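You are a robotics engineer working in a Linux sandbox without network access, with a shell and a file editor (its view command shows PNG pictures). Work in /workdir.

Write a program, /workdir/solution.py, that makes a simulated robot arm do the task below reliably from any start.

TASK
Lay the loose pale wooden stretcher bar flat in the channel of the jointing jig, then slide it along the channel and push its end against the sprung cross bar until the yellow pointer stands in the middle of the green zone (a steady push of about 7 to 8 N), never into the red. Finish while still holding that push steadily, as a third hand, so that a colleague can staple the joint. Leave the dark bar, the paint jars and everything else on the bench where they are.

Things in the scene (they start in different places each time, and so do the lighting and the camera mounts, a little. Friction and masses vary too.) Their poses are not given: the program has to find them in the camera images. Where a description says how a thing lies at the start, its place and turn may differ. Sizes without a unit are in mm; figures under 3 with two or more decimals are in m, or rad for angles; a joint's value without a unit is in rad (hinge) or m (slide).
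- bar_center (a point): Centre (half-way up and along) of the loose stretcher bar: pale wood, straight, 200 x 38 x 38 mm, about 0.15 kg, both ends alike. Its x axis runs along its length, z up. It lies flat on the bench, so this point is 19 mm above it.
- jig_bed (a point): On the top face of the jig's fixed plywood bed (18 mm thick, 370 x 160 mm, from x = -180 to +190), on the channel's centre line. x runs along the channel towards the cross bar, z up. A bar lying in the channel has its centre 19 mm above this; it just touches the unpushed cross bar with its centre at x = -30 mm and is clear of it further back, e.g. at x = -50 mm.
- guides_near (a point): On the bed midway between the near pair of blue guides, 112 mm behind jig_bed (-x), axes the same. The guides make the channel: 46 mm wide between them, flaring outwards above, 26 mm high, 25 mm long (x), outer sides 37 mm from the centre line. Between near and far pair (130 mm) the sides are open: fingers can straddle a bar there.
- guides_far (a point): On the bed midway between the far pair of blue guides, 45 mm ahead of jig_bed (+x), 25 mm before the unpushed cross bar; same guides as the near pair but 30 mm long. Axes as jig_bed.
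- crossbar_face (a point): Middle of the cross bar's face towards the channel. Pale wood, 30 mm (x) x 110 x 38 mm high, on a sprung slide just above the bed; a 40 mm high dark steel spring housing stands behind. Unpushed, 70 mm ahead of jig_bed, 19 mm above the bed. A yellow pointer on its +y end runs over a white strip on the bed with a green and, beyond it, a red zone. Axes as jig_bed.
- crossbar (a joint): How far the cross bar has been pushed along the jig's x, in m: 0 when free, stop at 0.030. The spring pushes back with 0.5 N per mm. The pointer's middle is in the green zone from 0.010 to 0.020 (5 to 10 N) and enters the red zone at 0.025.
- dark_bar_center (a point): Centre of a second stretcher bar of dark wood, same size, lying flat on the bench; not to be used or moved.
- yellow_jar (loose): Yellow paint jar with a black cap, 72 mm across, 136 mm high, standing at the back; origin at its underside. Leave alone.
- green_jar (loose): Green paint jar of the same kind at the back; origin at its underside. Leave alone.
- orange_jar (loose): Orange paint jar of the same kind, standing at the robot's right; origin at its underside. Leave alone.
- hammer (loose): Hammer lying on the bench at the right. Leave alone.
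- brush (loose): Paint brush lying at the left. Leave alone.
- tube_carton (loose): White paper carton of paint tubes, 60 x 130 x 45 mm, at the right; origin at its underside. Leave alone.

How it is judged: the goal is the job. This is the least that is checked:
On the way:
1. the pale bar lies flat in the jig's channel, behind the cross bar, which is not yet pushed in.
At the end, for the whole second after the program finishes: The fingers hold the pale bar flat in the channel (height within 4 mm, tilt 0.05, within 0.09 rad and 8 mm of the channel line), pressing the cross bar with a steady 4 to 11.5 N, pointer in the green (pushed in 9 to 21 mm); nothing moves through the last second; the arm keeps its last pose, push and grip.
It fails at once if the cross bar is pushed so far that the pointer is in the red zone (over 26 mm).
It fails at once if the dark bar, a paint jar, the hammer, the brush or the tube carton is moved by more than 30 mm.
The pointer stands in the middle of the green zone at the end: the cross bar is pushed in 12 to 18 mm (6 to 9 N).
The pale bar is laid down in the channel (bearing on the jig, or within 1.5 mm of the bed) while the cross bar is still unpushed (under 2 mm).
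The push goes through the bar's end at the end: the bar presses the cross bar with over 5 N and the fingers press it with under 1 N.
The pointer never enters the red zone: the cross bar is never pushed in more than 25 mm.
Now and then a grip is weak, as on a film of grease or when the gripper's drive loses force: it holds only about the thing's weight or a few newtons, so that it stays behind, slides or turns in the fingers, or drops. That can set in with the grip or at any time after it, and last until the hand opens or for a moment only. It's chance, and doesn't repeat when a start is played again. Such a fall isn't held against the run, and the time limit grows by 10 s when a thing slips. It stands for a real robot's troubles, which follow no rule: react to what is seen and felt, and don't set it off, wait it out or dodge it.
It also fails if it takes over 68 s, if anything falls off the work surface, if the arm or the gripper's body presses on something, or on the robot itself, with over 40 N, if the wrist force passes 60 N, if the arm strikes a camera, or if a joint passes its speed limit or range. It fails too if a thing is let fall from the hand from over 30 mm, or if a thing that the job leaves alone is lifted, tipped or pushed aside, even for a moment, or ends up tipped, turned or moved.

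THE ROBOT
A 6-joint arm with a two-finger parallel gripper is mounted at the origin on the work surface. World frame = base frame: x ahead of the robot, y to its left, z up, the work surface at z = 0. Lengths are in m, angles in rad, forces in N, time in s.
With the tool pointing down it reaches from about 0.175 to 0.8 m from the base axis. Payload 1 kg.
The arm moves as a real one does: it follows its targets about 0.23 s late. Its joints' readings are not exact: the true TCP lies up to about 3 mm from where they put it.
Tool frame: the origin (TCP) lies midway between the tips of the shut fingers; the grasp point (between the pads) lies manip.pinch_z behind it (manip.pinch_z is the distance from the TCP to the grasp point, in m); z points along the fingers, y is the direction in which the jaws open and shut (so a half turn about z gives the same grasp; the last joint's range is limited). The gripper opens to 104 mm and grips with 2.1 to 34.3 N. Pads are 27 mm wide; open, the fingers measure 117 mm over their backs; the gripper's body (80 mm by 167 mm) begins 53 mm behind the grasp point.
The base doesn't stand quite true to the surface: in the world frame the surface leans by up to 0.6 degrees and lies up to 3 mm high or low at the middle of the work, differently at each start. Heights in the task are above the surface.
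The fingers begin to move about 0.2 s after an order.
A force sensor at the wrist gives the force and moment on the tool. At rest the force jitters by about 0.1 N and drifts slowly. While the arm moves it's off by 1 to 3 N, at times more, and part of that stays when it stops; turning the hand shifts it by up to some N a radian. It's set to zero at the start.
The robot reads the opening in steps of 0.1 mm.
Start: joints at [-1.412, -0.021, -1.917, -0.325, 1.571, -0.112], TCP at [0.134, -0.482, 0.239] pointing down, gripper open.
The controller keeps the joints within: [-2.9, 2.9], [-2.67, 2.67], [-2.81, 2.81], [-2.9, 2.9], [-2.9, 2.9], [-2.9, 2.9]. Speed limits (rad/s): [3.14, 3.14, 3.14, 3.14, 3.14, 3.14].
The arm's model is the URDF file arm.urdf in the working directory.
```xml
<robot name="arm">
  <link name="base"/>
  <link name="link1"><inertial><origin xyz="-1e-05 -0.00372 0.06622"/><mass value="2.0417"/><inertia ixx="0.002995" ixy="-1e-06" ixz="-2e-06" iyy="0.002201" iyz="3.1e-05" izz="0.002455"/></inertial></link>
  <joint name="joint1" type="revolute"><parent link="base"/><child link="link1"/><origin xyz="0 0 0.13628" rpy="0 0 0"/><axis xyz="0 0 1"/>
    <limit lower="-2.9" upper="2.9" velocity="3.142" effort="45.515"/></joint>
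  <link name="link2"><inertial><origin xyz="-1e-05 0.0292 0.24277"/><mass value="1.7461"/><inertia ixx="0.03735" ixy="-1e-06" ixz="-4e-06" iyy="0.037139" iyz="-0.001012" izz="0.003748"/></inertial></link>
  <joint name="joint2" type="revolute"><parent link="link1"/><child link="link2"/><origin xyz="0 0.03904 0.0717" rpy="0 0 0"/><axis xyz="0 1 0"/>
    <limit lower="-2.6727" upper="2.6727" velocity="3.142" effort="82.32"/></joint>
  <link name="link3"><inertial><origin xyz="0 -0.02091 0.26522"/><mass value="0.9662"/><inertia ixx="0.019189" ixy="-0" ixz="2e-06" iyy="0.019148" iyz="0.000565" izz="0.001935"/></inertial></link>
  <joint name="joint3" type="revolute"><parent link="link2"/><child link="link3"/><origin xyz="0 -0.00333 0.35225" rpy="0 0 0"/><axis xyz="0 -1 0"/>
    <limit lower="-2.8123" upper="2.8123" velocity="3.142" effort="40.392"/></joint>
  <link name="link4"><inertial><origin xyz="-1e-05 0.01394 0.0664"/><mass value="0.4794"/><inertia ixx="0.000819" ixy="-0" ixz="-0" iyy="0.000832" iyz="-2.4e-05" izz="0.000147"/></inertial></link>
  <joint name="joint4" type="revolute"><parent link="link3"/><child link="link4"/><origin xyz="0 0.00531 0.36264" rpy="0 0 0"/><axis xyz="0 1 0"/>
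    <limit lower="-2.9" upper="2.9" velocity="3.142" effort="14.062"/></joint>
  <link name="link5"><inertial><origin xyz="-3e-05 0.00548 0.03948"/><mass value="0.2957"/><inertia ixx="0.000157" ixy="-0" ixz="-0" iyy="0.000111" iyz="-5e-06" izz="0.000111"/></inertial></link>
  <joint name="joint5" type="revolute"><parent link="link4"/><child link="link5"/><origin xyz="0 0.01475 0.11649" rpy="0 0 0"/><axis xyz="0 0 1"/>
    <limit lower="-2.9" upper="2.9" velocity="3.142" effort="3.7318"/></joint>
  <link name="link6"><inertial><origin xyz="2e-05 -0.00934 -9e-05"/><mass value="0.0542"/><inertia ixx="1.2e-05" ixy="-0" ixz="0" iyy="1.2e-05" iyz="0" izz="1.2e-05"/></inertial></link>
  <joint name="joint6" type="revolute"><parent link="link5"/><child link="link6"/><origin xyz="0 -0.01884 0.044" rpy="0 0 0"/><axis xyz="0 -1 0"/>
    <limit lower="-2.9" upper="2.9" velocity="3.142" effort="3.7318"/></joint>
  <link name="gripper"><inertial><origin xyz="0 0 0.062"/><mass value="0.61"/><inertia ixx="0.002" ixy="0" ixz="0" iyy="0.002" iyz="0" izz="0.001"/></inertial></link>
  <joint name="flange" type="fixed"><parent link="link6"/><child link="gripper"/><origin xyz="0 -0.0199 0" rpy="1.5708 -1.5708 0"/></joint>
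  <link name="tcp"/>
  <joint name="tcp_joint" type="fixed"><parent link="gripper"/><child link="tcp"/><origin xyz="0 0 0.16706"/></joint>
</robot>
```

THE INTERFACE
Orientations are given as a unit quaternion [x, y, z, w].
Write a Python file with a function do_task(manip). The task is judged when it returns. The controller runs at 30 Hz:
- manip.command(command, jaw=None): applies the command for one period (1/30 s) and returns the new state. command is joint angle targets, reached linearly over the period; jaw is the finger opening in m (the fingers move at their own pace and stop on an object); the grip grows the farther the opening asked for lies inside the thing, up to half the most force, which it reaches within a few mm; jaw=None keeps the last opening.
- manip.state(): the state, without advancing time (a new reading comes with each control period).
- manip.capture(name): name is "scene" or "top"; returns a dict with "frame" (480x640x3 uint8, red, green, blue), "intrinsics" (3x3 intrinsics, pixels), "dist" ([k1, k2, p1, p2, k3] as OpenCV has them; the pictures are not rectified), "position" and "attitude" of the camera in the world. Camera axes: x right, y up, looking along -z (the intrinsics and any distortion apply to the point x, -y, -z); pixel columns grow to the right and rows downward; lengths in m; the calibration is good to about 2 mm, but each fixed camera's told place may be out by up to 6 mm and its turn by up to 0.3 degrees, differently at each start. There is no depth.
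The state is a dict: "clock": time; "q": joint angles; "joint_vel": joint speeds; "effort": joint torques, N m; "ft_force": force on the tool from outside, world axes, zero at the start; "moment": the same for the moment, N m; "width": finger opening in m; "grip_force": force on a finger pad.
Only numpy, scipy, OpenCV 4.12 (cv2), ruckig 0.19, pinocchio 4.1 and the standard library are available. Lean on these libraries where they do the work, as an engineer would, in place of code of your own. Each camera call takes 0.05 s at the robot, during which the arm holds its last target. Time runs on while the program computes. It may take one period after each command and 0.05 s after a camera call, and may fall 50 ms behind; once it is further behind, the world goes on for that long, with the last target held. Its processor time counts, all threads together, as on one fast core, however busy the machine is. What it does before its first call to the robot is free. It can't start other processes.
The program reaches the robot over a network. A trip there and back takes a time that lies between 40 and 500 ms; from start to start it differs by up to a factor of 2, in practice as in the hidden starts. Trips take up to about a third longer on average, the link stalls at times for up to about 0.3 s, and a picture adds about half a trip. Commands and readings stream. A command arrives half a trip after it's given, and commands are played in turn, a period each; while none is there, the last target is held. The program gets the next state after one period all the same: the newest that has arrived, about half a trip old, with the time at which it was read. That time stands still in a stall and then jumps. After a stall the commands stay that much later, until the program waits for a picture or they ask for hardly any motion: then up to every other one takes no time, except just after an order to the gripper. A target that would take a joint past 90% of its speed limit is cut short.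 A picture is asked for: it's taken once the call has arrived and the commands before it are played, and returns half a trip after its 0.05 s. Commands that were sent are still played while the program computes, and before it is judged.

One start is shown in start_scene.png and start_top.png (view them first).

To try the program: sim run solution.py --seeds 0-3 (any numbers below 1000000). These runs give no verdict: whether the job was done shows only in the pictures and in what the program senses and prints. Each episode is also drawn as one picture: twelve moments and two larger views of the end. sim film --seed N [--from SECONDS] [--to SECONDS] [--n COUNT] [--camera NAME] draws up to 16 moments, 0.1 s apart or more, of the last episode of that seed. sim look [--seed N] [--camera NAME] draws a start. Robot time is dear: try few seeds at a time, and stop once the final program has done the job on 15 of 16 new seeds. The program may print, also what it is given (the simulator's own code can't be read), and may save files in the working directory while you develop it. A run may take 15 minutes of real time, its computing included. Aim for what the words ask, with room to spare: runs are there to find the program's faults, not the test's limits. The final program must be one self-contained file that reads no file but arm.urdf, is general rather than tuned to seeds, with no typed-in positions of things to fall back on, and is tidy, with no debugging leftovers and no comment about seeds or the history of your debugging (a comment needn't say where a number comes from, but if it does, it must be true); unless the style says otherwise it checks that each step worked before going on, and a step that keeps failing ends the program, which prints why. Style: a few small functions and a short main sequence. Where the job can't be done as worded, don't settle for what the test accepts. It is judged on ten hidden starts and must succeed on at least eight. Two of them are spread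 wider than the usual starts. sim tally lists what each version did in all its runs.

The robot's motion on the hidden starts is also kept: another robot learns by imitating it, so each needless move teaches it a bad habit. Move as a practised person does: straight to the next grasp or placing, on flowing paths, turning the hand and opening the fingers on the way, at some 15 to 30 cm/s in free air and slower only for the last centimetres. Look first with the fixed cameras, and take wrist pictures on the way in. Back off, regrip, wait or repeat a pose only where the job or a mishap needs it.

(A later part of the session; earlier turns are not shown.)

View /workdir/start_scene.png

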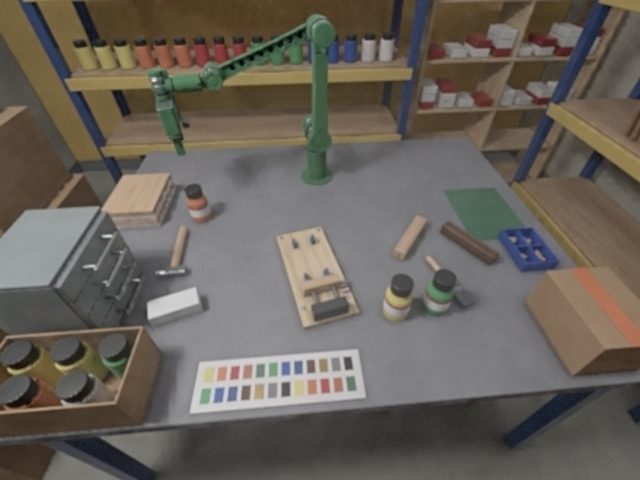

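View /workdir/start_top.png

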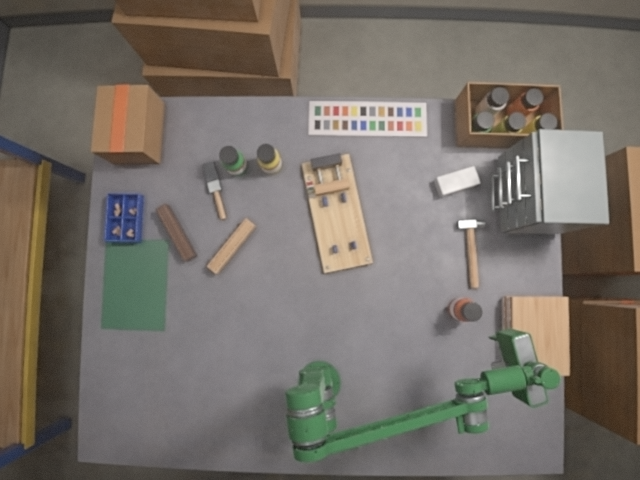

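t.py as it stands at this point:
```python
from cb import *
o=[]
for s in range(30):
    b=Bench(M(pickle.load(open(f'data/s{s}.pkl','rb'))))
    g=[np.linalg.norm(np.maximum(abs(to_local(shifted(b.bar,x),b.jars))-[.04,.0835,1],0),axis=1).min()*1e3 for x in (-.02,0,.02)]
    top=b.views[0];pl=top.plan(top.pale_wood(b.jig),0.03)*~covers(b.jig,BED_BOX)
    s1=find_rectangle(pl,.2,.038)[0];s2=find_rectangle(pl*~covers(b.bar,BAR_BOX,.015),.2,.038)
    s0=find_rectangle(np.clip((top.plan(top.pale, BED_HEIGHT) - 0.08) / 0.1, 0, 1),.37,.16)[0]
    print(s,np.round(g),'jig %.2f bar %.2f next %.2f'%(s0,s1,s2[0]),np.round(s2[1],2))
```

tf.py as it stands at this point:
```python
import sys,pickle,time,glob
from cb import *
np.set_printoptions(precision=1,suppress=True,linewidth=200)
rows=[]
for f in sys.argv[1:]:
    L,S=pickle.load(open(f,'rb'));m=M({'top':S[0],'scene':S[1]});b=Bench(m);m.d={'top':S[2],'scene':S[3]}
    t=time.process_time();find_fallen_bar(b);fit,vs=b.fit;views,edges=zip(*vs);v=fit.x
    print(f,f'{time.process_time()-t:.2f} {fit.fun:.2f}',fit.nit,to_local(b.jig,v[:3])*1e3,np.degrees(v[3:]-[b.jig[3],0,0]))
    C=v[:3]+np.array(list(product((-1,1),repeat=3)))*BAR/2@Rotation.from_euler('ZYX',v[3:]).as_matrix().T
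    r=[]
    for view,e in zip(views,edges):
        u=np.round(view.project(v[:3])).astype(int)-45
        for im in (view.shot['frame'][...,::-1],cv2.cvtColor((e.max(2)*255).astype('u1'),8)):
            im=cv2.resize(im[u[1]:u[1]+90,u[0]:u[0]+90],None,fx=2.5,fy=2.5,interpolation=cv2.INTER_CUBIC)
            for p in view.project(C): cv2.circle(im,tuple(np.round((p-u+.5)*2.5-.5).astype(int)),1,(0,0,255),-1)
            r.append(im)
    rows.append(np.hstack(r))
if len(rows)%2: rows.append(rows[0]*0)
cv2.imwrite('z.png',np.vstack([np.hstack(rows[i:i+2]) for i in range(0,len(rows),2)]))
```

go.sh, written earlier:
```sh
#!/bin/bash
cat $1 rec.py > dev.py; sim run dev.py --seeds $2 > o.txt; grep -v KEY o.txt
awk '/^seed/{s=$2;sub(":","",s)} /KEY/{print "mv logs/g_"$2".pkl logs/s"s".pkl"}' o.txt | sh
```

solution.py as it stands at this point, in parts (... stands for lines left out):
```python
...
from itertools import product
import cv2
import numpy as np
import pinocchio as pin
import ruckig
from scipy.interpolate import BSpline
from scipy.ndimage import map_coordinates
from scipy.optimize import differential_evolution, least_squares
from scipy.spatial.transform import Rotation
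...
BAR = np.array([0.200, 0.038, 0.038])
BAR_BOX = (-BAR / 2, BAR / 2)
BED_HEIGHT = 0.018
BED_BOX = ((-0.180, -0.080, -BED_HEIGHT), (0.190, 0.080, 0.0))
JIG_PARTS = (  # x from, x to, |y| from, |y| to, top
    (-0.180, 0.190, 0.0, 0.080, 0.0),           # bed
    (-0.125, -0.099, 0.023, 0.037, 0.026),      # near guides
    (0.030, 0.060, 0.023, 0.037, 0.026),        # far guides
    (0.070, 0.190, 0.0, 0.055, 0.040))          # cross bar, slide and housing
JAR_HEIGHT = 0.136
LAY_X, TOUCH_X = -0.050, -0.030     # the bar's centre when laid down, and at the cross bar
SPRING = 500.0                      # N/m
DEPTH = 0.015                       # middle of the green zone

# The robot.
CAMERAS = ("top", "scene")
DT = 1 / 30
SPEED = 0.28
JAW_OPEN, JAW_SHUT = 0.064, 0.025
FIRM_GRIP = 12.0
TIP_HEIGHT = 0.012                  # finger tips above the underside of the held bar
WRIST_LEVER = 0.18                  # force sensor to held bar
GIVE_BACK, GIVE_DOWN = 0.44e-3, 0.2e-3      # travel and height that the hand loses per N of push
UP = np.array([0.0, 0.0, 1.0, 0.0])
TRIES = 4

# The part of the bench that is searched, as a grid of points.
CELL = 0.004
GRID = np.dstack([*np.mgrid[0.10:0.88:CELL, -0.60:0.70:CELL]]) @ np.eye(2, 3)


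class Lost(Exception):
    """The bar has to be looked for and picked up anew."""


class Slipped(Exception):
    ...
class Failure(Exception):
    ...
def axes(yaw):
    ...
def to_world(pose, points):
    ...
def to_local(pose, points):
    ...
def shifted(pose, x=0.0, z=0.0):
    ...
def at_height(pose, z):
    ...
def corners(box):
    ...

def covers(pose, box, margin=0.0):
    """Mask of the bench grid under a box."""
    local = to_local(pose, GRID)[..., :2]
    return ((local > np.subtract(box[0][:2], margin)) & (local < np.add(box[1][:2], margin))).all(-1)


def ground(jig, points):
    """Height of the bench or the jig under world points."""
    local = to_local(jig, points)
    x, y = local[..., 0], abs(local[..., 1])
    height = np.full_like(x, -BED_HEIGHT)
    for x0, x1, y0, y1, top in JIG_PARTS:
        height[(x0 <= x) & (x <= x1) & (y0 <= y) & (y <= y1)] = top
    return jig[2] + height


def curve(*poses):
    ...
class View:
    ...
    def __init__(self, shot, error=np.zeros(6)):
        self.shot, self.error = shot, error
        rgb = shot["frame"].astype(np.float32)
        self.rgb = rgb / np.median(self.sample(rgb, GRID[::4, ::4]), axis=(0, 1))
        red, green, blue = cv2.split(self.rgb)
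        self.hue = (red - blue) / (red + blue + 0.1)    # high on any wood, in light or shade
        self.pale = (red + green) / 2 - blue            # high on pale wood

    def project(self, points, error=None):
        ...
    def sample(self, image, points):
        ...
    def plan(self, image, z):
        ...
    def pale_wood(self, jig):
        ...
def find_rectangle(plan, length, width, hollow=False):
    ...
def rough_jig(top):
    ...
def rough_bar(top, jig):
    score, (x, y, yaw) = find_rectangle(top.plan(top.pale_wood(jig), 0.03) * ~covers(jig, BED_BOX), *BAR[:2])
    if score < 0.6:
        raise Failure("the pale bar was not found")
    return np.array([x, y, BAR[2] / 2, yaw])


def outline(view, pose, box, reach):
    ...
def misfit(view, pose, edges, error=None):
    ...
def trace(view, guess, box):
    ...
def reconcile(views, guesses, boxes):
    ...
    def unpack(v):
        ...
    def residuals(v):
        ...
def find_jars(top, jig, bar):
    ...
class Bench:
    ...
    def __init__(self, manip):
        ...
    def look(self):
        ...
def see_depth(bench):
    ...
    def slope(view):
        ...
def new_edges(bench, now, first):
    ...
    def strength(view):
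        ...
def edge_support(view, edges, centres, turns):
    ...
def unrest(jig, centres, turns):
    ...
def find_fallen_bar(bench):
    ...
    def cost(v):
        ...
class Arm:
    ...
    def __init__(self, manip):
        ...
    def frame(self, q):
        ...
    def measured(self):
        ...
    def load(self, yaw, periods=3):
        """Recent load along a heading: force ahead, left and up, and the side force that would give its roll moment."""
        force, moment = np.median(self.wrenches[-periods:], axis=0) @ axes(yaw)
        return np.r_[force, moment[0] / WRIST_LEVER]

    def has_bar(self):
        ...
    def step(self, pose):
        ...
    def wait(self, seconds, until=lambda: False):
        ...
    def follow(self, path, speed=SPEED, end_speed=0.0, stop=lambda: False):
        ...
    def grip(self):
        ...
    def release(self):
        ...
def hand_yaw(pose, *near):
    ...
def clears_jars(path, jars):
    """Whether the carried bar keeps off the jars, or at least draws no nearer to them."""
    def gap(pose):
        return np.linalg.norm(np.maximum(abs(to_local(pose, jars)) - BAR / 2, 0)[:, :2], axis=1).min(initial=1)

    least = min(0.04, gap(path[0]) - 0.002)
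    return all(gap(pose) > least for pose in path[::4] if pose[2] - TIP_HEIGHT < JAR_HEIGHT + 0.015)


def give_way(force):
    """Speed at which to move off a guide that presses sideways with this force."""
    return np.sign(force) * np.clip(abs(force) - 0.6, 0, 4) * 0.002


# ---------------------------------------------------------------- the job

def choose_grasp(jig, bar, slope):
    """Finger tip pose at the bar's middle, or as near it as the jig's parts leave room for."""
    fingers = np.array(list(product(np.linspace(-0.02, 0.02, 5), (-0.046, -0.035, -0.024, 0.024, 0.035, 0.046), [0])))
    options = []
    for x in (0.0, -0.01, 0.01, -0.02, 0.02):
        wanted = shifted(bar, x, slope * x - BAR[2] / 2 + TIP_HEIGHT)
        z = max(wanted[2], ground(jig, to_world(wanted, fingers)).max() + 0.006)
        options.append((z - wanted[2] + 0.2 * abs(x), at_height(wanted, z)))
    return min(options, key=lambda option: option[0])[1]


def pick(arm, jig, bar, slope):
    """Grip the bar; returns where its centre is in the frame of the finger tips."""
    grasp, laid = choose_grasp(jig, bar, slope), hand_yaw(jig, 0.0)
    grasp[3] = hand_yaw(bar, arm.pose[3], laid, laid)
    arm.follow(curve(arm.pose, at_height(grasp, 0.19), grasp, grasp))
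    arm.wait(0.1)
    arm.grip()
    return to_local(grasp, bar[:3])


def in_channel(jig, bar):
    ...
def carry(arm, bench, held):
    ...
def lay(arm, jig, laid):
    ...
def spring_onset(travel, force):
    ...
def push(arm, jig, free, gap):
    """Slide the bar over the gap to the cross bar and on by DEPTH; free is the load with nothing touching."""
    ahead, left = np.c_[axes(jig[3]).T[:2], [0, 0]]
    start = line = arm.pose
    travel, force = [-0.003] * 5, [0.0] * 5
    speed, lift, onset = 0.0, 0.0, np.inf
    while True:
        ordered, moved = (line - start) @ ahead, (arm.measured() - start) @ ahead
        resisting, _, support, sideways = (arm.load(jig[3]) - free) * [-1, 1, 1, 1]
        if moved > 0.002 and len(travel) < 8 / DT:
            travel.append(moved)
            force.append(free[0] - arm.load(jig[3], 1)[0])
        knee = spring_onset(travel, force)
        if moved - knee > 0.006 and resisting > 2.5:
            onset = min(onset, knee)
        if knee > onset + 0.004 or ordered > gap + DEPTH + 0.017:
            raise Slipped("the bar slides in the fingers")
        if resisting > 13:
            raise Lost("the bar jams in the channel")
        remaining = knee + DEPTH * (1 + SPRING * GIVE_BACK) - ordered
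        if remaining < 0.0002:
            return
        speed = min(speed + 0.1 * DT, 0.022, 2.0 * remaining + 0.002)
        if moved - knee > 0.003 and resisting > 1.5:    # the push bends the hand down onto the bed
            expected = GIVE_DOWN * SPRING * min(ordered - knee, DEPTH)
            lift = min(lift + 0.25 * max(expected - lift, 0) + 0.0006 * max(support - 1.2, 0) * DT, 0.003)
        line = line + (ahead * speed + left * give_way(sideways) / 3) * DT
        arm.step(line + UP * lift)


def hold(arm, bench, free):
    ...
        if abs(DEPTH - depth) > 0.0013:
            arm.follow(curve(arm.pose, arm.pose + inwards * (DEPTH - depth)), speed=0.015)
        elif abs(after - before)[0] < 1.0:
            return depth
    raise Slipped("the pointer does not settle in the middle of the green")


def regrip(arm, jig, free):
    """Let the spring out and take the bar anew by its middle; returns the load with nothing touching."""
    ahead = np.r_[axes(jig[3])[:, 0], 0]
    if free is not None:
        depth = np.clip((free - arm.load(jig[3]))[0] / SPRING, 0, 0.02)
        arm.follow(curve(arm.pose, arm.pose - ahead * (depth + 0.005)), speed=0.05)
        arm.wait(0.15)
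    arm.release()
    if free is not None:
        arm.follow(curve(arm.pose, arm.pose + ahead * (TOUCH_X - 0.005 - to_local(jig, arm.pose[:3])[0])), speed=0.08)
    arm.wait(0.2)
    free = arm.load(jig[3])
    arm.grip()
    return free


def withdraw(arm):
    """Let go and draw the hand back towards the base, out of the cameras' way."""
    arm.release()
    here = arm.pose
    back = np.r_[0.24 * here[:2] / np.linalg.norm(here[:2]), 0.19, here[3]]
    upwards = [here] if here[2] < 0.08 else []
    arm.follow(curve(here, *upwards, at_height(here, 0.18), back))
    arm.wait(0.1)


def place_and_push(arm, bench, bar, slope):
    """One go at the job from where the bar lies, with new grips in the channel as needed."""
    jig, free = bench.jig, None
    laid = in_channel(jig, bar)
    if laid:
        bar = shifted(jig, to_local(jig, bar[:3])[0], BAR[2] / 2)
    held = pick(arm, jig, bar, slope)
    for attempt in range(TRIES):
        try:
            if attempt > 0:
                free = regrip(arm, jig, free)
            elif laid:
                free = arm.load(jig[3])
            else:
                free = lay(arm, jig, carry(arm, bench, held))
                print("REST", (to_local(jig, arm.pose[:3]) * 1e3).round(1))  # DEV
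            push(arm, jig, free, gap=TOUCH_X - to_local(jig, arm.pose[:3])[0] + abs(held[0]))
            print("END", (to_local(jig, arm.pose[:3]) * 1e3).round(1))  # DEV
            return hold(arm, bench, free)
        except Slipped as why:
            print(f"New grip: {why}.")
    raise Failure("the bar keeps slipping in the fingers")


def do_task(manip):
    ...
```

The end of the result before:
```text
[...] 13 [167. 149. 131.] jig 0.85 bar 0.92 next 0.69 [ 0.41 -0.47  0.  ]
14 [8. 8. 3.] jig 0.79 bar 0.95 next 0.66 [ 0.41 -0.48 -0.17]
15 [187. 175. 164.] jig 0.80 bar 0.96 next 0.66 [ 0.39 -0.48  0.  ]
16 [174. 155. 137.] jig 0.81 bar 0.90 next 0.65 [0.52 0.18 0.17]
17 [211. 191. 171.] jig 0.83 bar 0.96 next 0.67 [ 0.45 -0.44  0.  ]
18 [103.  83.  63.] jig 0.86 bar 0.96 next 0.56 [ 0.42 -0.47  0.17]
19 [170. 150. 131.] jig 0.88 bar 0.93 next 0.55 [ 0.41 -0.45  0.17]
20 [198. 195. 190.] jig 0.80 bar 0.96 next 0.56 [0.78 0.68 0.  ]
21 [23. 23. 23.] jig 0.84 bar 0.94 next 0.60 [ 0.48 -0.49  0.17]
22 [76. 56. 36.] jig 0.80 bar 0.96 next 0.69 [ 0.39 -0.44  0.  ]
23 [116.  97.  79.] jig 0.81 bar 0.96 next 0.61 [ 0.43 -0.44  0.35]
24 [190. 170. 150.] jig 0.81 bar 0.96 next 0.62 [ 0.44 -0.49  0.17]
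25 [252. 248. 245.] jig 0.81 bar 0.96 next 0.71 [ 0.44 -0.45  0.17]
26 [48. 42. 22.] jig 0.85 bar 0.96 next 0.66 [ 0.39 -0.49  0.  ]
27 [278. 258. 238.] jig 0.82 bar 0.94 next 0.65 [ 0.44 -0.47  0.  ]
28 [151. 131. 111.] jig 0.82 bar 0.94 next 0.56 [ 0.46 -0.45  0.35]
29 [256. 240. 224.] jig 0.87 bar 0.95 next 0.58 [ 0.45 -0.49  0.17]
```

```bash
cd /workdir; python3 - <<'E'
s=open('solution.py').read()
def rep(a,b):
    global s
    assert s.count(a)==1,a
    s=s.replace(a,b)
rep('''        self.pale = (red + green) / 2 - blue            # high on pale wood
''','''        self.pale = np.minimum((red + green) / 2 - blue, 2 * (green - blue))    # high on pale wood only
''')
rep("score < 0.6:","score < 0.7:")
rep("def choose_grasp(jig, bar, slope):","def choose_grasp(bench, bar, slope):")
rep("as the jig's parts leave room for","as the jig's parts and the jars leave room for")
rep("ground(jig, to_world(wanted, fingers))","ground(bench.jig, to_world(wanted, fingers))")
rep("        options.append((z - wanted[2] + 0.2 * abs(x), at_height(wanted, z)))","""        crowding = max(0.01 - clearance(wanted, HAND, bench.jars), 0)
        options.append((z - wanted[2] + crowding + 0.2 * abs(x), at_height(wanted, z)))""")
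rep("def pick(arm, jig, bar, slope):","def pick(arm, bench, bar, slope):")
rep("choose_grasp(jig, bar, slope), hand_yaw(jig, 0.0)","choose_grasp(bench, bar, slope), hand_yaw(bench.jig, 0.0)")
rep("pick(arm, jig, bar, slope)","pick(arm, bench, bar, slope)")
a=s.index("    def gap(pose):"); b=s.index("def give_way")
s=s[:a]+'''    least = min(0.04, clearance(path[0], BAR, jars) - 0.002)
    return all(clearance(pose, BAR, jars) > least for pose in path[::4] if pose[2] - TIP_HEIGHT < JAR_HEIGHT + 0.015)


'''+s[b:]
rep('''def ground(''','''def clearance(pose, size, points):
    """Level distance from a rectangle to the nearest of the points."""
    outside = np.maximum(abs(to_local(pose, points)[:, :2]) - size[:2] / 2, 0)
    return np.linalg.norm(outside, axis=1).min(initial=1.0)


def ground(''')
rep("FIRM_GRIP = 12.0\n","FIRM_GRIP = 12.0\nHAND = np.array([0.080, 0.167])     # the gripper's body from above\n")
open('solution.py','w').write(s)
E
python3 t.py | awk '{printf "%s | ", $0; if(NR%2==0)print ""}'; OMP_NUM_THREADS=1 python3 tf.py drops/a*.pkl | grep -v FIT
sed -i 's/_ys=.*/_ys=[0.01,0.045,0.07,0.2,0.03,0.3]/' inj_drop.py; ./go.sh solution.py 32-37 inj_drop.py | grep -v drawn
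```

```text
0 [186. 166. 146.] jig 0.81 bar 0.94 next 0.62 [ 0.43 -0.47  0.  ] | 1 [272. 253. 235.] jig 0.86 bar 0.92 next 0.62 [ 0.41 -0.44  0.  ] | 
2 [150. 130. 110.] jig 0.86 bar 0.95 next 0.68 [ 0.46 -0.45 -0.17] | 3 [72. 72. 72.] jig 0.83 bar 0.97 next 0.68 [ 0.44 -0.44  0.  ] | 
4 [133. 122. 112.] jig 0.89 bar 0.93 next 0.57 [ 0.4  -0.46  0.  ] | 5 [136. 138. 142.] jig 0.87 bar 0.94 next 0.58 [ 0.48 -0.52  0.35] | 
6 [158. 139. 121.] jig 0.82 bar 0.92 next 0.59 [ 0.44 -0.45 -0.17] | 7 [210. 210. 210.] jig 0.80 bar 0.95 next 0.63 [ 0.38 -0.44 -0.17] | 
8 [88. 88. 88.] jig 0.83 bar 0.95 next 0.67 [ 0.42 -0.47  0.35] | 9 [196. 178. 161.] jig 0.78 bar 0.95 next 0.60 [ 0.35 -0.46  0.17] | 
10 [166. 157. 151.] jig 0.86 bar 0.97 next 0.64 [ 0.43 -0.46  0.  ] | 11 [65. 65. 66.] jig 0.81 bar 0.88 next 0.69 [ 0.44 -0.48  0.35] | 
12 [175. 156. 137.] jig 0.87 bar 0.93 next 0.55 [ 0.42 -0.44  0.17] | 13 [167. 149. 131.] jig 0.84 bar 0.92 next 0.69 [ 0.41 -0.47  0.  ] | 
14 [8. 8. 3.] jig 0.78 bar 0.95 next 0.66 [ 0.41 -0.48 -0.17] | 15 [187. 175. 164.] jig 0.79 bar 0.96 next 0.66 [ 0.39 -0.48  0.  ] | 
16 [174. 155. 137.] jig 0.81 bar 0.90 next 0.63 [ 0.44 -0.46 -0.17] | 17 [211. 191. 171.] jig 0.83 bar 0.96 next 0.67 [ 0.45 -0.44  0.  ] | 
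18 [103.  83.  63.] jig 0.86 bar 0.96 next 0.56 [ 0.42 -0.47  0.17] | 19 [170. 150. 131.] jig 0.88 bar 0.93 next 0.55 [ 0.41 -0.45  0.17] | 
20 [198. 195. 190.] jig 0.80 bar 0.96 next 0.56 [0.78 0.68 0.  ] | 21 [23. 23. 23.] jig 0.84 bar 0.94 next 0.60 [ 0.48 -0.49  0.17] | 
22 [76. 56. 36.] jig 0.80 bar 0.96 next 0.69 [ 0.39 -0.44  0.  ] | 23 [116.  97.  79.] jig 0.80 bar 0.96 next 0.61 [ 0.43 -0.44  0.35] | 
24 [190. 170. 150.] jig 0.81 bar 0.96 next 0.62 [ 0.44 -0.49  0.17] | 25 [252. 248. 245.] jig 0.80 bar 0.96 next 0.71 [ 0.43 -0.45  0.17] | 
26 [48. 42. 22.] jig 0.85 bar 0.96 next 0.66 [ 0.39 -0.49  0.  ] | 27 [278. 258. 238.] jig 0.82 bar 0.94 next 0.65 [ 0.44 -0.47  0.  ] | 
28 [151. 131. 111.] jig 0.82 bar 0.94 next 0.56 [ 0.46 -0.45  0.35] | 29 [256. 240. 224.] jig 0.87 bar 0.95 next 0.58 [ 0.45 -0.49  0.17] | 
drops/a10.pkl 0.44 -0.35 47 [-72.2  58.6  19.1] [ 3.5 -0.  -3. ]
drops/a11.pkl 0.39 -0.61 31 [-50.1 154.5   1.2] [-6.4 -0.2  2.5]
drops/a3.pkl 0.42 -0.57 32 [ 60.9 553.    1. ] [67.1  0.1 -2.9]
drops/a4.pkl 0.41 -0.42 38 [-93.2 113.2   1.2] [ 8.9 -0.2  2.8]
drops/a5.pkl 0.39 -0.60 32 [-82.  140.9   1.1] [-3.  -0.1 -2.6]
drops/a6.pkl 0.40 -0.63 34 [-53.6 121.6   1. ] [ 0.4  0.1 -2.5]
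drops/a7.pkl 0.44 -0.53 42 [-90.6 120.    1.7] [-0.9 -0.3 -3.2]
drops/a8.pkl 0.40 -0.54 36 [-23.  116.   11.7] [-23.9  -6.6   0.8]
drops/a9.pkl 0.42 -0.43 42 [-44.5  -2.6  20.2] [-0.5  0.1 -7.2]
seed 32: ran (22.84 s, 1.07 s of it while the program computed)
  peaks (forces smoothed over 0.04 s; joint_speed as a share of its limit): {'wrist_N': 11.33, 'joint_speed': 0.37}
  printed:
    DROP 0.2 6.4667
    Looking again: the bar slipped out of the fingers.
    FIT -0.46 [-0.0426  0.1992  0.0034] [-0.36 -0.01  0.13]
    REST [-50.    0.   15.2]
    END [-11.6  -0.   16.9]
    HOLD 0.0145 0.0168 [-8.4 -0.2  2.5 -0.2] [-0.2  0.   0.1  0. ]
    Holding: the cross bar is in by 14.5 mm, 7.2 N.
seed 33: ran (23.35 s, 0.97 s of it while the program computed)
  peaks (forces smoothed over 0.04 s; joint_speed as a share of its limit): {'wrist_N': 12.29, 'joint_speed': 0.37}
  printed:
    DROP 0.3 7.3417
    Looking again: the bar slipped out of the fingers.
    FIT -0.59 [-0.1438  0.2677  0.0019] [ 0.53 -0.01  0.03]
    REST [-50.    0.2  14.4]
    END [-10.    0.1  15.9]
    HOLD 0.015 0.0154 [-7.7  1.4  0.9  0.8] [-0.   0.   0.1 -0. ]
    Holding: the cross bar is in by 15.0 mm, 7.5 N.
seed 34: ran (23.77 s, 1.07 s of it while the program computed)
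  peaks (forces smoothed over 0.04 s; joint_speed as a share of its limit): {'wrist_N': 12.47, 'joint_speed': 0.48}
  printed:
    DROP 0.045 7.1917
    Looking again: the bar slipped out of the fingers.
    FIT -0.35 [-0.0519  0.0468  0.0312] [-0.25 -0.14 -0.04]
    REST [-50.   -0.   10.1]
    END [-6.1 -0.  11.7]
    HOLD 0.0155 0.0156 [-7.8 -0.7  2.  -0.7] [-0.2  0.1 -0.1  0.1]
    Holding: the cross bar is in by 15.5 mm, 7.8 N.
seed 35: ran (22.68 s, 0.93 s of it while the program computed)
  peaks (forces smoothed over 0.04 s; joint_speed as a share of its limit): {'wrist_N': 20.74, 'joint_speed': 0.37}
  printed:
    DROP 0.045 7.2167
    Looking again: the bar slipped out of the fingers.
    FIT -0.54 [-0.0452  0.1317  0.0022] [ 0.02 -0.02 -0.02]
    REST [-50.    1.2  13.6]
    END [-10.3   1.7  15.1]
    HOLD 0.015 0.0161 [-8.   0.1  1.   0. ] [ 0.   0.  -0.1  0.1]
    Holding: the cross bar is in by 15.0 mm, 7.5 N.
seed 36: ran (22.22 s, 0.88 s of it while the program computed)
  peaks (forces smoothed over 0.04 s; joint_speed as a share of its limit): {'wrist_N': 9.73, 'joint_speed': 0.42}
  printed:
    DROP 0.01 7.9583
    Looking again: the bar slipped out of the fingers.
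    FIT -0.45 [-0.0529 -0.006   0.0212] [ 0.   -0.02 -0.09]
    END [-6.2  0.  14. ]
    HOLD 0.017 0.0192 [-9.6  1.2  1.7  0.8] [-0.2 -0.   0.2  0. ]
    HOLD 0.017 0.0145 [-7.2  0.5  1.4  0.4] [ 0.  -0.2 -0.1 -0.1]
    HOLD 0.0145 0.0125 [-6.2  0.3  1.2 -0.1] [ 0.1 -0.   0.  -0. ]
    Holding: the cross bar is in by 14.5 mm, 7.2 N.
seed 37: ran (25.02 s, 0.92 s of it while the program computed)
  peaks (forces smoothed over 0.04 s; joint_speed as a share of its limit): {'wrist_N': 8.0, 'joint_speed': 0.37}
  printed:
    DROP 0.3 6.6917
    Looking again: the bar slipped out of the fingers.
    FIT -0.44 [-0.0368  0.3229  0.0048] [ 0.8  -0.04 -0.07]
    New grip: the fingers slid down the bar.
    END [-8.1 -0.  13.5]
    HOLD 0.015 0.0159 [-8.   0.6  0.   0.3] [-0.1 -0.1  0.   0. ]
    Holding: the cross bar is in by 15.0 mm, 7.5 N.
6 run
```

```bash
cd /workdir; python3 pl.py 10 35 37 34; ls -t pics | head -3
```

View /workdir/m.png

```text
film_71_37.png
film_71_36.png
film_71_35.png
```

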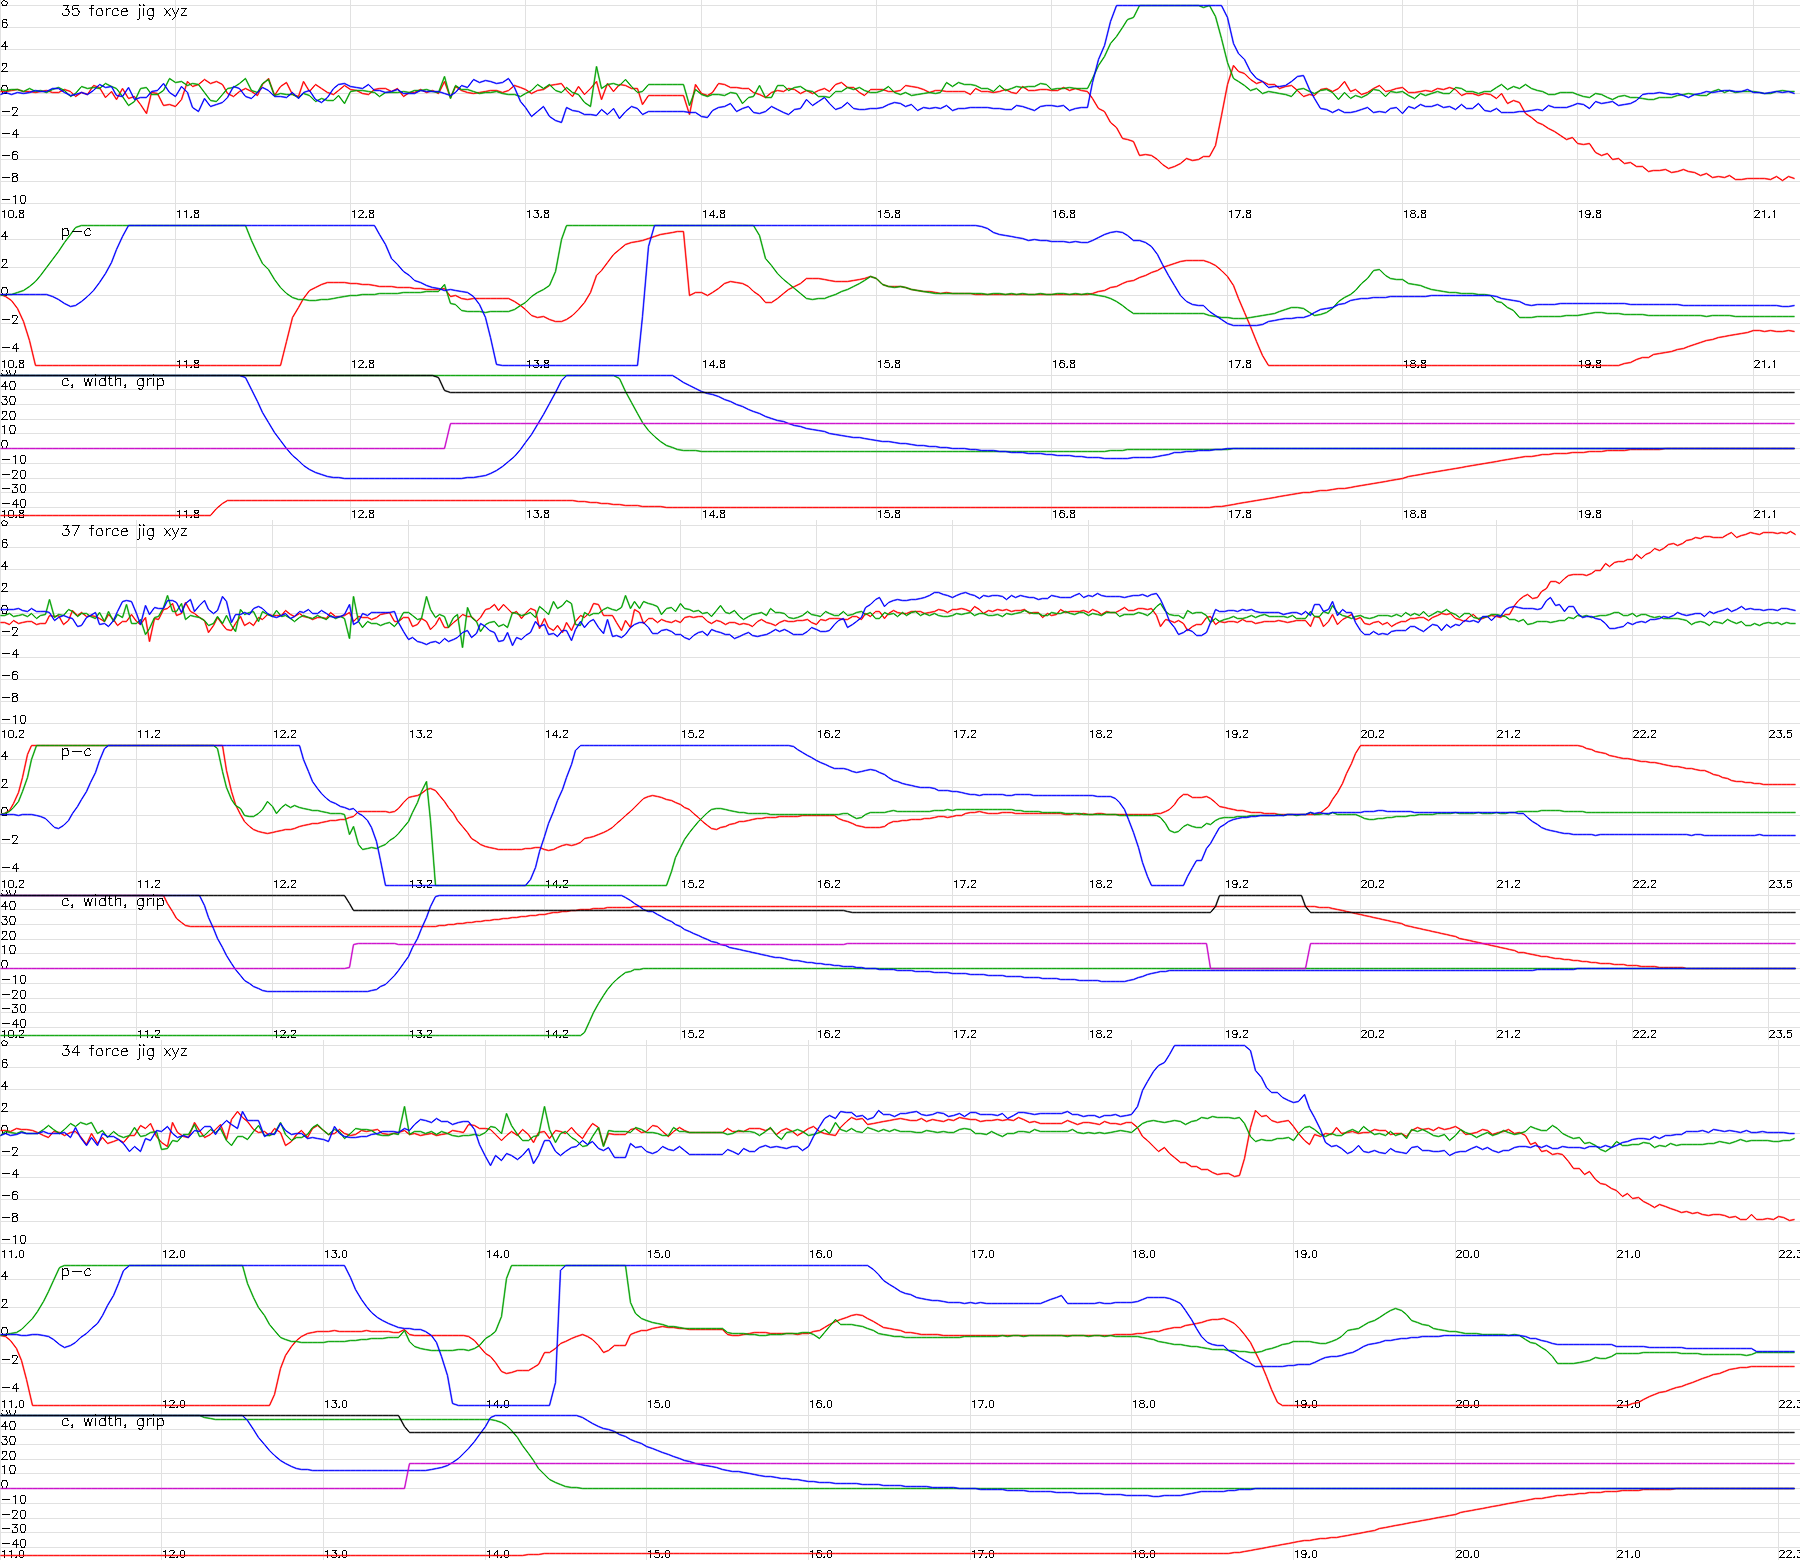

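```bash
cd /workdir; cp solution.py with_dev.py; python3 - <<'E'
s=''.join(l for l in open('solution.py') if '# DEV' not in l)
def rep(a,b):
    global s
    assert s.count(a)==1,a
    s=s.replace(a,b)
rep("if moved > 0.002 and len(travel) < 8 / DT:","if moved > 0.002:")
rep('''        """Recent load along a heading: force ahead, left and up, and the side force that would give its roll moment."""''',
'''        """Recent force along a heading: ahead, left, up, and left again as told by the roll moment."""''')
rep("GIVE_BACK, GIVE_DOWN = 0.44e-3, 0.2e-3      # travel and height that the hand loses per N of push","GIVE_BACK, GIVE_DOWN = 0.44e-3, 0.2e-3      # travel and height the hand loses per N of push")
rep("GRID = np.dstack([*np.mgrid[0.10:0.88:CELL, -0.60:0.70:CELL]]) @ np.eye(2, 3)","GRID = np.stack(np.mgrid[0.10:0.88:CELL, -0.60:0.70:CELL, 0:1], axis=-1)[:, :, 0]")
rep('''    fingers = np.array(list(product(np.linspace(-0.02, 0.02, 5), (-0.046, -0.035, -0.024, 0.024, 0.035, 0.046), [0])))
''','''    sideways = np.outer([-1, 1], [0.024, 0.035, 0.046]).ravel()
    fingers = np.array(list(product(np.linspace(-0.02, 0.02, 5), sideways, [0])))
''')
rep('''    return all(clearance(pose, BAR, jars) > least for pose in path[::4] if pose[2] - TIP_HEIGHT < JAR_HEIGHT + 0.015)
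''','''    low = path[path[:, 2] - TIP_HEIGHT < JAR_HEIGHT + 0.015]
    return all(clearance(pose, BAR, jars) > least for pose in low[::4])
''')
a=s.index("def regrip("); b=s.index("def withdraw")
s=s[:a]+'''def regrip(arm, jig, free):
    """Take the bar anew; returns the load with nothing touching.

    If the push has begun (free is known), first let the spring out and go back to the bar's middle.
    """
    if free is None:
        arm.release()
    else:
        ahead = np.r_[axes(jig[3])[:, 0], 0]
        depth = np.clip((free - arm.load(jig[3]))[0] / SPRING, 0, 0.02)
        arm.follow(curve(arm.pose, arm.pose - ahead * (depth + 0.005)), speed=0.05)
        arm.wait(0.15)
        arm.release()
        past_middle = to_local(jig, arm.pose[:3])[0] - (TOUCH_X - 0.005)
        arm.follow(curve(arm.pose, arm.pose - ahead * past_middle), speed=0.08)
    arm.wait(0.2)
    free = arm.load(jig[3])
    arm.grip()
    return free


'''+s[b:]
rep('''    travel, force = [-0.003] * 5, [0.0] * 5
''','''    travel, force = [-0.003] * 5, [0.0] * 5     # the line starts level, however short the gap
''')
open('solution.py','w').write(s)
E
awk 'length>115' solution.py; wc -l solution.py; sed -n '/^class Arm/,$p' solution.py; python3 -c "
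import solution as s,with_dev as w,numpy as np;print(s.GRID.shape,np.allclose(s.GRID,w.GRID))"
```

```text
662 solution.py
class Arm:
    """The arm, with its tool pointing down, commanded in poses of the finger tips."""

    def __init__(self, manip):
        self.manip = manip
        self.model = pin.buildModelFromUrdf("arm.urdf")
        self.data, self.tcp = self.model.createData(), self.model.getFrameId("tcp")
        self.state = manip.state()
        self.q = np.array(self.state["q"])
        self.pose = self.measured()
        self.jaw = JAW_OPEN
        self.wrenches = []

    def frame(self, q):
        pin.framesForwardKinematics(self.model, self.data, np.asarray(q))
        return self.data.oMf[self.tcp]

    def measured(self):
        tool = self.frame(self.state["q"])
        return np.r_[tool.translation, np.arctan2(tool.rotation[1, 0], tool.rotation[0, 0])]

    def load(self, yaw, periods=3):
        """Recent force along a heading: ahead, left, up, and left again as told by the roll moment."""
        force, moment = np.median(self.wrenches[-periods:], axis=0) @ axes(yaw)
        return np.r_[force, moment[0] / WRIST_LEVER]

    def has_bar(self):
        return abs(self.state["width"] - BAR[1]) < 0.008

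    def step(self, pose):
        goal = pin.SE3(axes(pose[3]) * [1, -1, -1], np.array(pose[:3]))
        q = self.q
        for _ in range(4):
            error = pin.log(self.frame(q).actInv(goal)).vector
            q = q + np.linalg.solve(pin.computeFrameJacobian(self.model, self.data, q, self.tcp), error)
        if abs(q - self.q).max() > 0.1 or (abs(q) > self.model.upperPositionLimit - 0.01).any():
            raise Failure("the way leads out of the arm's reach")
        self.q, self.pose = q, pose
        self.state = self.manip.command(q, self.jaw)
        self.wrenches.append([self.state["ft_force"], self.state["moment"]])

    def wait(self, seconds, until=lambda: False):
        for _ in range(round(seconds / DT)):
            self.step(self.pose)
            if until():
                return True
        return False

    def follow(self, path, speed=SPEED, end_speed=0.0, stop=lambda: False):
        """Run along a path; returns False if stop() made it brake on the way."""
        along = np.r_[0, np.cumsum(np.linalg.norm(np.diff(path, axis=0) * [1, 1, 1, 0.18], axis=1))]
        timer, order, now = ruckig.Ruckig(1, DT), ruckig.InputParameter(1), ruckig.OutputParameter(1)
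        order.target_position, order.target_velocity = [along[-1]], [end_speed]
        order.max_velocity, order.max_acceleration, order.max_jerk = [speed], [0.55], [2.5]
        result, stopped = ruckig.Result.Working, False
        while result == ruckig.Result.Working:
            result = timer.update(order, now)
            now.pass_to_input(order)
            self.step(np.array([np.interp(now.new_position[0], along, c) for c in path.T]))
            if not stopped and stop():
                stopped = True
                order.control_interface, order.target_velocity = ruckig.ControlInterface.Velocity, [0.0]
                order.max_acceleration, order.max_jerk = [1.0], [8.0]
        return not stopped

    def grip(self):
        """Shut the fingers on the bar, a second time if the grip comes out weak."""
        for _ in range(2):
            self.jaw = JAW_SHUT
            if not self.wait(1.2, until=lambda: self.has_bar() and self.state["grip_force"] > 0.5):
                break
            if self.wait(0.2, until=lambda: self.state["grip_force"] > FIRM_GRIP):
                return
            self.release()
        raise Lost("the fingers got no firm grip on the bar")

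    def release(self):
        self.jaw = JAW_OPEN
        if self.state["width"] > JAW_SHUT + 0.005:
            self.wait(1.2, until=lambda: self.state["width"] > BAR[1] + 0.012)


def hand_yaw(pose, *near):
    """Of the yaws that grip a bar alike and that the wrist allows, the one nearest those given."""
    bearing = np.arctan2(pose[1], pose[0])
    allowed = [yaw for yaw in pose[3] + np.pi * np.arange(-2, 3) if abs(bearing - yaw) < 2.6]
    return min(allowed, key=lambda yaw: sum(abs(yaw - other) for other in near))


def clears_jars(path, jars):
    """Whether the carried bar keeps off the jars, or at least draws no nearer to them."""
    least = min(0.04, clearance(path[0], BAR, jars) - 0.002)
    low = path[path[:, 2] - TIP_HEIGHT < JAR_HEIGHT + 0.015]
    return all(clearance(pose, BAR, jars) > least for pose in low[::4])


def give_way(force):
    """Speed at which to move off a guide that presses sideways with this force."""
    return np.sign(force) * np.clip(abs(force) - 0.6, 0, 4) * 0.002


# ---------------------------------------------------------------- the job

def choose_grasp(bench, bar, slope):
    """Finger tip pose at the bar's middle, or as near it as the jig's parts and the jars leave room for."""
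    sideways = np.outer([-1, 1], [0.024, 0.035, 0.046]).ravel()
    fingers = np.array(list(product(np.linspace(-0.02, 0.02, 5), sideways, [0])))
    options = []
    for x in (0.0, -0.01, 0.01, -0.02, 0.02):
        wanted = shifted(bar, x, slope * x - BAR[2] / 2 + TIP_HEIGHT)
        z = max(wanted[2], ground(bench.jig, to_world(wanted, fingers)).max() + 0.006)
        crowding = max(0.01 - clearance(wanted, HAND, bench.jars), 0)
        options.append((z - wanted[2] + crowding + 0.2 * abs(x), at_height(wanted, z)))
    return min(options, key=lambda option: option[0])[1]


def pick(arm, bench, bar, slope):
    """Grip the bar; returns where its centre is in the frame of the finger tips."""
    grasp, laid = choose_grasp(bench, bar, slope), hand_yaw(bench.jig, 0.0)
    grasp[3] = hand_yaw(bar, arm.pose[3], laid, laid)
    arm.follow(curve(arm.pose, at_height(grasp, 0.19), grasp, grasp))
    arm.wait(0.1)
    arm.grip()
    return to_local(grasp, bar[:3])


def in_channel(jig, bar):
    x, y, z = to_local(jig, bar[:3])
    return -0.062 < x < -0.02 and abs(y) < 0.007 and z < 0.023 and abs(np.sin(bar[3] - jig[3])) < 0.07


def carry(arm, bench, held):
    """Arch over to the channel, no higher than the jars demand; returns the pose that lays the bar down."""
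    start, laid = arm.pose, shifted(bench.jig, LAY_X, BAR[2] / 2)
    laid[3] = hand_yaw(laid, start[3])
    laid = shifted(laid, -held[0], -held[2])
    for z in laid[2] + np.array([0.08, 0.11, 0.14, 0.17]):
        path = curve(start, start, at_height(start, z), at_height(laid, z), laid + 0.04 * UP)
        if clears_jars(path, bench.jars):
            break
    if not arm.follow(path, end_speed=0.05, stop=lambda: not arm.has_bar()):
        raise Lost("the bar slipped out of the fingers")
    return laid


def lay(arm, jig, laid):
    """Sink between the guides, giving way to them, until the bed bears the bar; returns the load in free air."""
    left, free = np.r_[axes(jig[3])[:, 1], 0], arm.load(jig[3], 7)
    bedded = caught = 0
    for _ in range(round(6 / DT)):
        height = arm.measured()[2] - laid[2]
        if height > 0.028 and not caught:
            free = arm.load(jig[3], 7)
        _, sideways, support, rolling = arm.load(jig[3]) - free
        low = height < 0.0085       # below the guides' flare
        bedded = bedded + 1 if low and support > 5.5 else 0
        caught += not low and support > 5.5
        if not arm.has_bar():
            raise Lost("the bar slipped out of the fingers")
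        if caught > 1.2 / DT:
            break
        if bedded == 4:
            arm.follow(curve(arm.pose, at_height(arm.pose, arm.measured()[2] + 0.0007)), speed=0.03)
            return free
        if height < -0.006:
            arm.follow(curve(arm.pose, at_height(arm.pose, laid[2])), speed=0.03)
            raise Slipped("the fingers slid down the bar")
        if support < 2.5:
            sideways = rolling      # the same, but less noisy
        elif not low:
            sideways += 3 * (sideways - rolling)    # the rest of the moment tells which side is caught
        sink = np.interp(arm.pose[2] - laid[2], [0.003, 0.014, 0.03], [0.008, 0.022, 0.05])
        sink = np.interp(support, [1, 7, 11], [sink, 0, -0.012])
        arm.step(arm.pose + (left * give_way(sideways) - UP * sink) * DT)
    raise Lost("the bar is held up above the bed")


def spring_onset(travel, force):
    """The travel at which the spring set in: the knee of a level-then-rising line fitted to the force."""
    knees = np.arange(travel[0], max(travel) + 0.001, 0.0002)
    return knees[(force - SPRING * np.maximum(np.array(travel) - knees[:, None], 0)).var(axis=1).argmin()]


def push(arm, jig, free, gap):
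    """Slide the bar over the gap to the cross bar and on by DEPTH; free is the load with nothing touching."""
    ahead, left = np.c_[axes(jig[3]).T[:2], [0, 0]]
    start = line = arm.pose
    travel, force = [-0.003] * 5, [0.0] * 5     # the line starts level, however short the gap
    speed, lift, onset = 0.0, 0.0, np.inf
    while True:
        ordered, moved = (line - start) @ ahead, (arm.measured() - start) @ ahead
        resisting, _, support, sideways = (arm.load(jig[3]) - free) * [-1, 1, 1, 1]
        if moved > 0.002:
            travel.append(moved)
            force.append(free[0] - arm.load(jig[3], 1)[0])
        knee = spring_onset(travel, force)
        if moved - knee > 0.006 and resisting > 2.5:
            onset = min(onset, knee)
        if knee > onset + 0.004 or ordered > gap + DEPTH + 0.017:
            raise Slipped("the bar slides in the fingers")
        if resisting > 13:
            raise Lost("the bar jams in the channel")
        remaining = knee + DEPTH * (1 + SPRING * GIVE_BACK) - ordered
        if remaining < 0.0002:
            return
        speed = min(speed + 0.1 * DT, 0.022, 2.0 * remaining + 0.002)
        if moved - knee > 0.003 and resisting > 1.5:    # the push bends the hand down onto the bed
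            expected = GIVE_DOWN * SPRING * min(ordered - knee, DEPTH)
            lift = min(lift + 0.25 * max(expected - lift, 0) + 0.0006 * max(support - 1.2, 0) * DT, 0.003)
        line = line + (ahead * speed + left * give_way(sideways) / 3) * DT
        arm.step(line + UP * lift)


def hold(arm, bench, free):
    """Check the pointer and the grip, and trim the push if need be; returns the depth."""
    inwards = np.r_[axes(bench.jig[3])[:, 0], 0] * (1 + SPRING * GIVE_BACK) + UP * SPRING * GIVE_DOWN
    for _ in range(3):
        arm.wait(0.4)
        before = arm.load(bench.jig[3], 5)
        seen = see_depth(bench)
        arm.wait(0.25)
        after = arm.load(bench.jig[3], 5)
        felt = (free - after)[0] / SPRING
        depth = felt if seen is None else seen
        if arm.state["grip_force"] < FIRM_GRIP or depth < DEPTH - 0.005 or felt < DEPTH - 0.007:
            raise Slipped("the push did not hold")
        if abs(DEPTH - depth) > 0.0013:
            arm.follow(curve(arm.pose, arm.pose + inwards * (DEPTH - depth)), speed=0.015)
        elif abs(after - before)[0] < 1.0:
            return depth
    raise Slipped("the pointer does not settle in the middle of the green")


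def regrip(arm, jig, free):
    """Take the bar anew; returns the load with nothing touching.

    If the push has begun (free is known), first let the spring out and go back to the bar's middle.
    """
    if free is None:
        arm.release()
    else:
        ahead = np.r_[axes(jig[3])[:, 0], 0]
        depth = np.clip((free - arm.load(jig[3]))[0] / SPRING, 0, 0.02)
        arm.follow(curve(arm.pose, arm.pose - ahead * (depth + 0.005)), speed=0.05)
        arm.wait(0.15)
        arm.release()
        past_middle = to_local(jig, arm.pose[:3])[0] - (TOUCH_X - 0.005)
        arm.follow(curve(arm.pose, arm.pose - ahead * past_middle), speed=0.08)
    arm.wait(0.2)
    free = arm.load(jig[3])
    arm.grip()
    return free


def withdraw(arm):
    """Let go and draw the hand back towards the base, out of the cameras' way."""
    arm.release()
    here = arm.pose
    back = np.r_[0.24 * here[:2] / np.linalg.norm(here[:2]), 0.19, here[3]]
    upwards = [here] if here[2] < 0.08 else []
    arm.follow(curve(here, *upwards, at_height(here, 0.18), back))
    arm.wait(0.1)


def place_and_push(arm, bench, bar, slope):
    """One go at the job from where the bar lies, with new grips in the channel as needed."""
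    jig, free = bench.jig, None
    laid = in_channel(jig, bar)
    if laid:
        bar = shifted(jig, to_local(jig, bar[:3])[0], BAR[2] / 2)
    held = pick(arm, bench, bar, slope)
    for attempt in range(TRIES):
        try:
            if attempt > 0:
                free = regrip(arm, jig, free)
            elif laid:
                free = arm.load(jig[3])
            else:
                free = lay(arm, jig, carry(arm, bench, held))
            push(arm, jig, free, gap=TOUCH_X - to_local(jig, arm.pose[:3])[0] + abs(held[0]))
            return hold(arm, bench, free)
        except Slipped as why:
            print(f"New grip: {why}.")
    raise Failure("the bar keeps slipping in the fingers")


def do_task(manip):
    try:
        arm, bench = Arm(manip), Bench(manip)
        bar, slope = bench.bar, 0.0
        for _ in range(TRIES):
            try:
                depth = place_and_push(arm, bench, bar, slope)
                print(f"Holding: the cross bar is in by {depth * 1000:.1f} mm, {depth * SPRING:.1f} N.")
                return
            except Lost as why:
                print(f"Looking again: {why}.")
                withdraw(arm)
                bar, slope = find_fallen_bar(bench)
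        raise Failure("the bar could not be laid in the channel")
    except Failure as why:
        print(f"Stopped: {why}.")
(195, 325, 3) True
```

```bash
cd /workdir; python3 - <<'E'
s=open('solution.py').read()
def rep(a,b):
    global s
    assert s.count(a)==1,a
    s=s.replace(a,b)
rep("push(arm, jig, free, gap=TOUCH_X - to_local(jig, arm.pose[:3])[0] + abs(held[0]))","push(arm, jig, free)")
rep('''def push(arm, jig, free, gap):
    """Slide the bar over the gap to the cross bar''','''def push(arm, jig, free):
    """Slide the bar up to the cross bar''')
rep('''    start = line = arm.pose
''','''    start = line = arm.pose
    farthest = FINGER_LIMIT_X - to_local(jig, start[:3])[0]
''')
rep("ordered > gap + DEPTH + 0.017","ordered > farthest")
rep("SPRING = 500.0 ","FINGER_LIMIT_X = 0.002              # keeps the fingers well short of the far guides\nSPRING = 500.0 ")
open('solution.py','w').write(s)
E
sim run solution.py --seeds 100-107
```

```text
seed 100: ran (15.04 s, 0.36 s of it while the program computed)
  peaks (forces smoothed over 0.04 s; joint_speed as a share of its limit): {'wrist_N': 9.98, 'joint_speed': 0.46}
  printed:
    Holding: the cross bar is in by 14.5 mm, 7.2 N.
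seed 101: ran (15.61 s, 0.34 s of it while the program computed)
  peaks (forces smoothed over 0.04 s; joint_speed as a share of its limit): {'wrist_N': 8.0, 'joint_speed': 0.26}
  printed:
    Holding: the cross bar is in by 16.0 mm, 8.0 N.
seed 102: ran (15.55 s, 0.42 s of it while the program computed)
  peaks (forces smoothed over 0.04 s; joint_speed as a share of its limit): {'wrist_N': 10.14, 'joint_speed': 0.47}
  printed:
    Holding: the cross bar is in by 15.5 mm, 7.8 N.
seed 103: ran (14.62 s, 0.34 s of it while the program computed)
  peaks (forces smoothed over 0.04 s; joint_speed as a share of its limit): {'wrist_N': 13.89, 'joint_speed': 0.28}
  printed:
    Holding: the cross bar is in by 14.5 mm, 7.2 N.
seed 104: ran (15.07 s, 0.33 s of it while the program computed)
  peaks (forces smoothed over 0.04 s; joint_speed as a share of its limit): {'wrist_N': 10.42, 'joint_speed': 0.22}
  printed:
    Holding: the cross bar is in by 15.5 mm, 7.8 N.
seed 105: ran (14.73 s, 0.39 s of it while the program computed)
  peaks (forces smoothed over 0.04 s; joint_speed as a share of its limit): {'wrist_N': 10.08, 'joint_speed': 0.31}
  printed:
    Holding: the cross bar is in by 16.0 mm, 8.0 N.
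seed 106: ran (16.61 s, 0.35 s of it while the program computed)
  peaks (forces smoothed over 0.04 s; joint_speed as a share of its limit): {'wrist_N': 17.08, 'joint_speed': 0.23}
  printed:
    Holding: the cross bar is in by 14.5 mm, 7.2 N.
seed 107: ran (17.68 s, 0.36 s of it while the program computed)
  peaks (forces smoothed over 0.04 s; joint_speed as a share of its limit): {'wrist_N': 26.33, 'joint_speed': 0.31}
  printed:
    Holding: the cross bar is in by 14.5 mm, 7.2 N.
seed 100 drawn, picture: /workdir/pics/film_79_100.png
seed 101 drawn, picture: /workdir/pics/film_79_101.png
seed 102 drawn, picture: /workdir/pics/film_79_102.png
seed 103 drawn, picture: /workdir/pics/film_79_103.png
seed 104 drawn, picture: /workdir/pics/film_79_104.png
seed 105 drawn, picture: /workdir/pics/film_79_105.png
seed 106 drawn, picture: /workdir/pics/film_79_106.png
seed 107 drawn, picture: /workdir/pics/film_79_107.png
8 run
```

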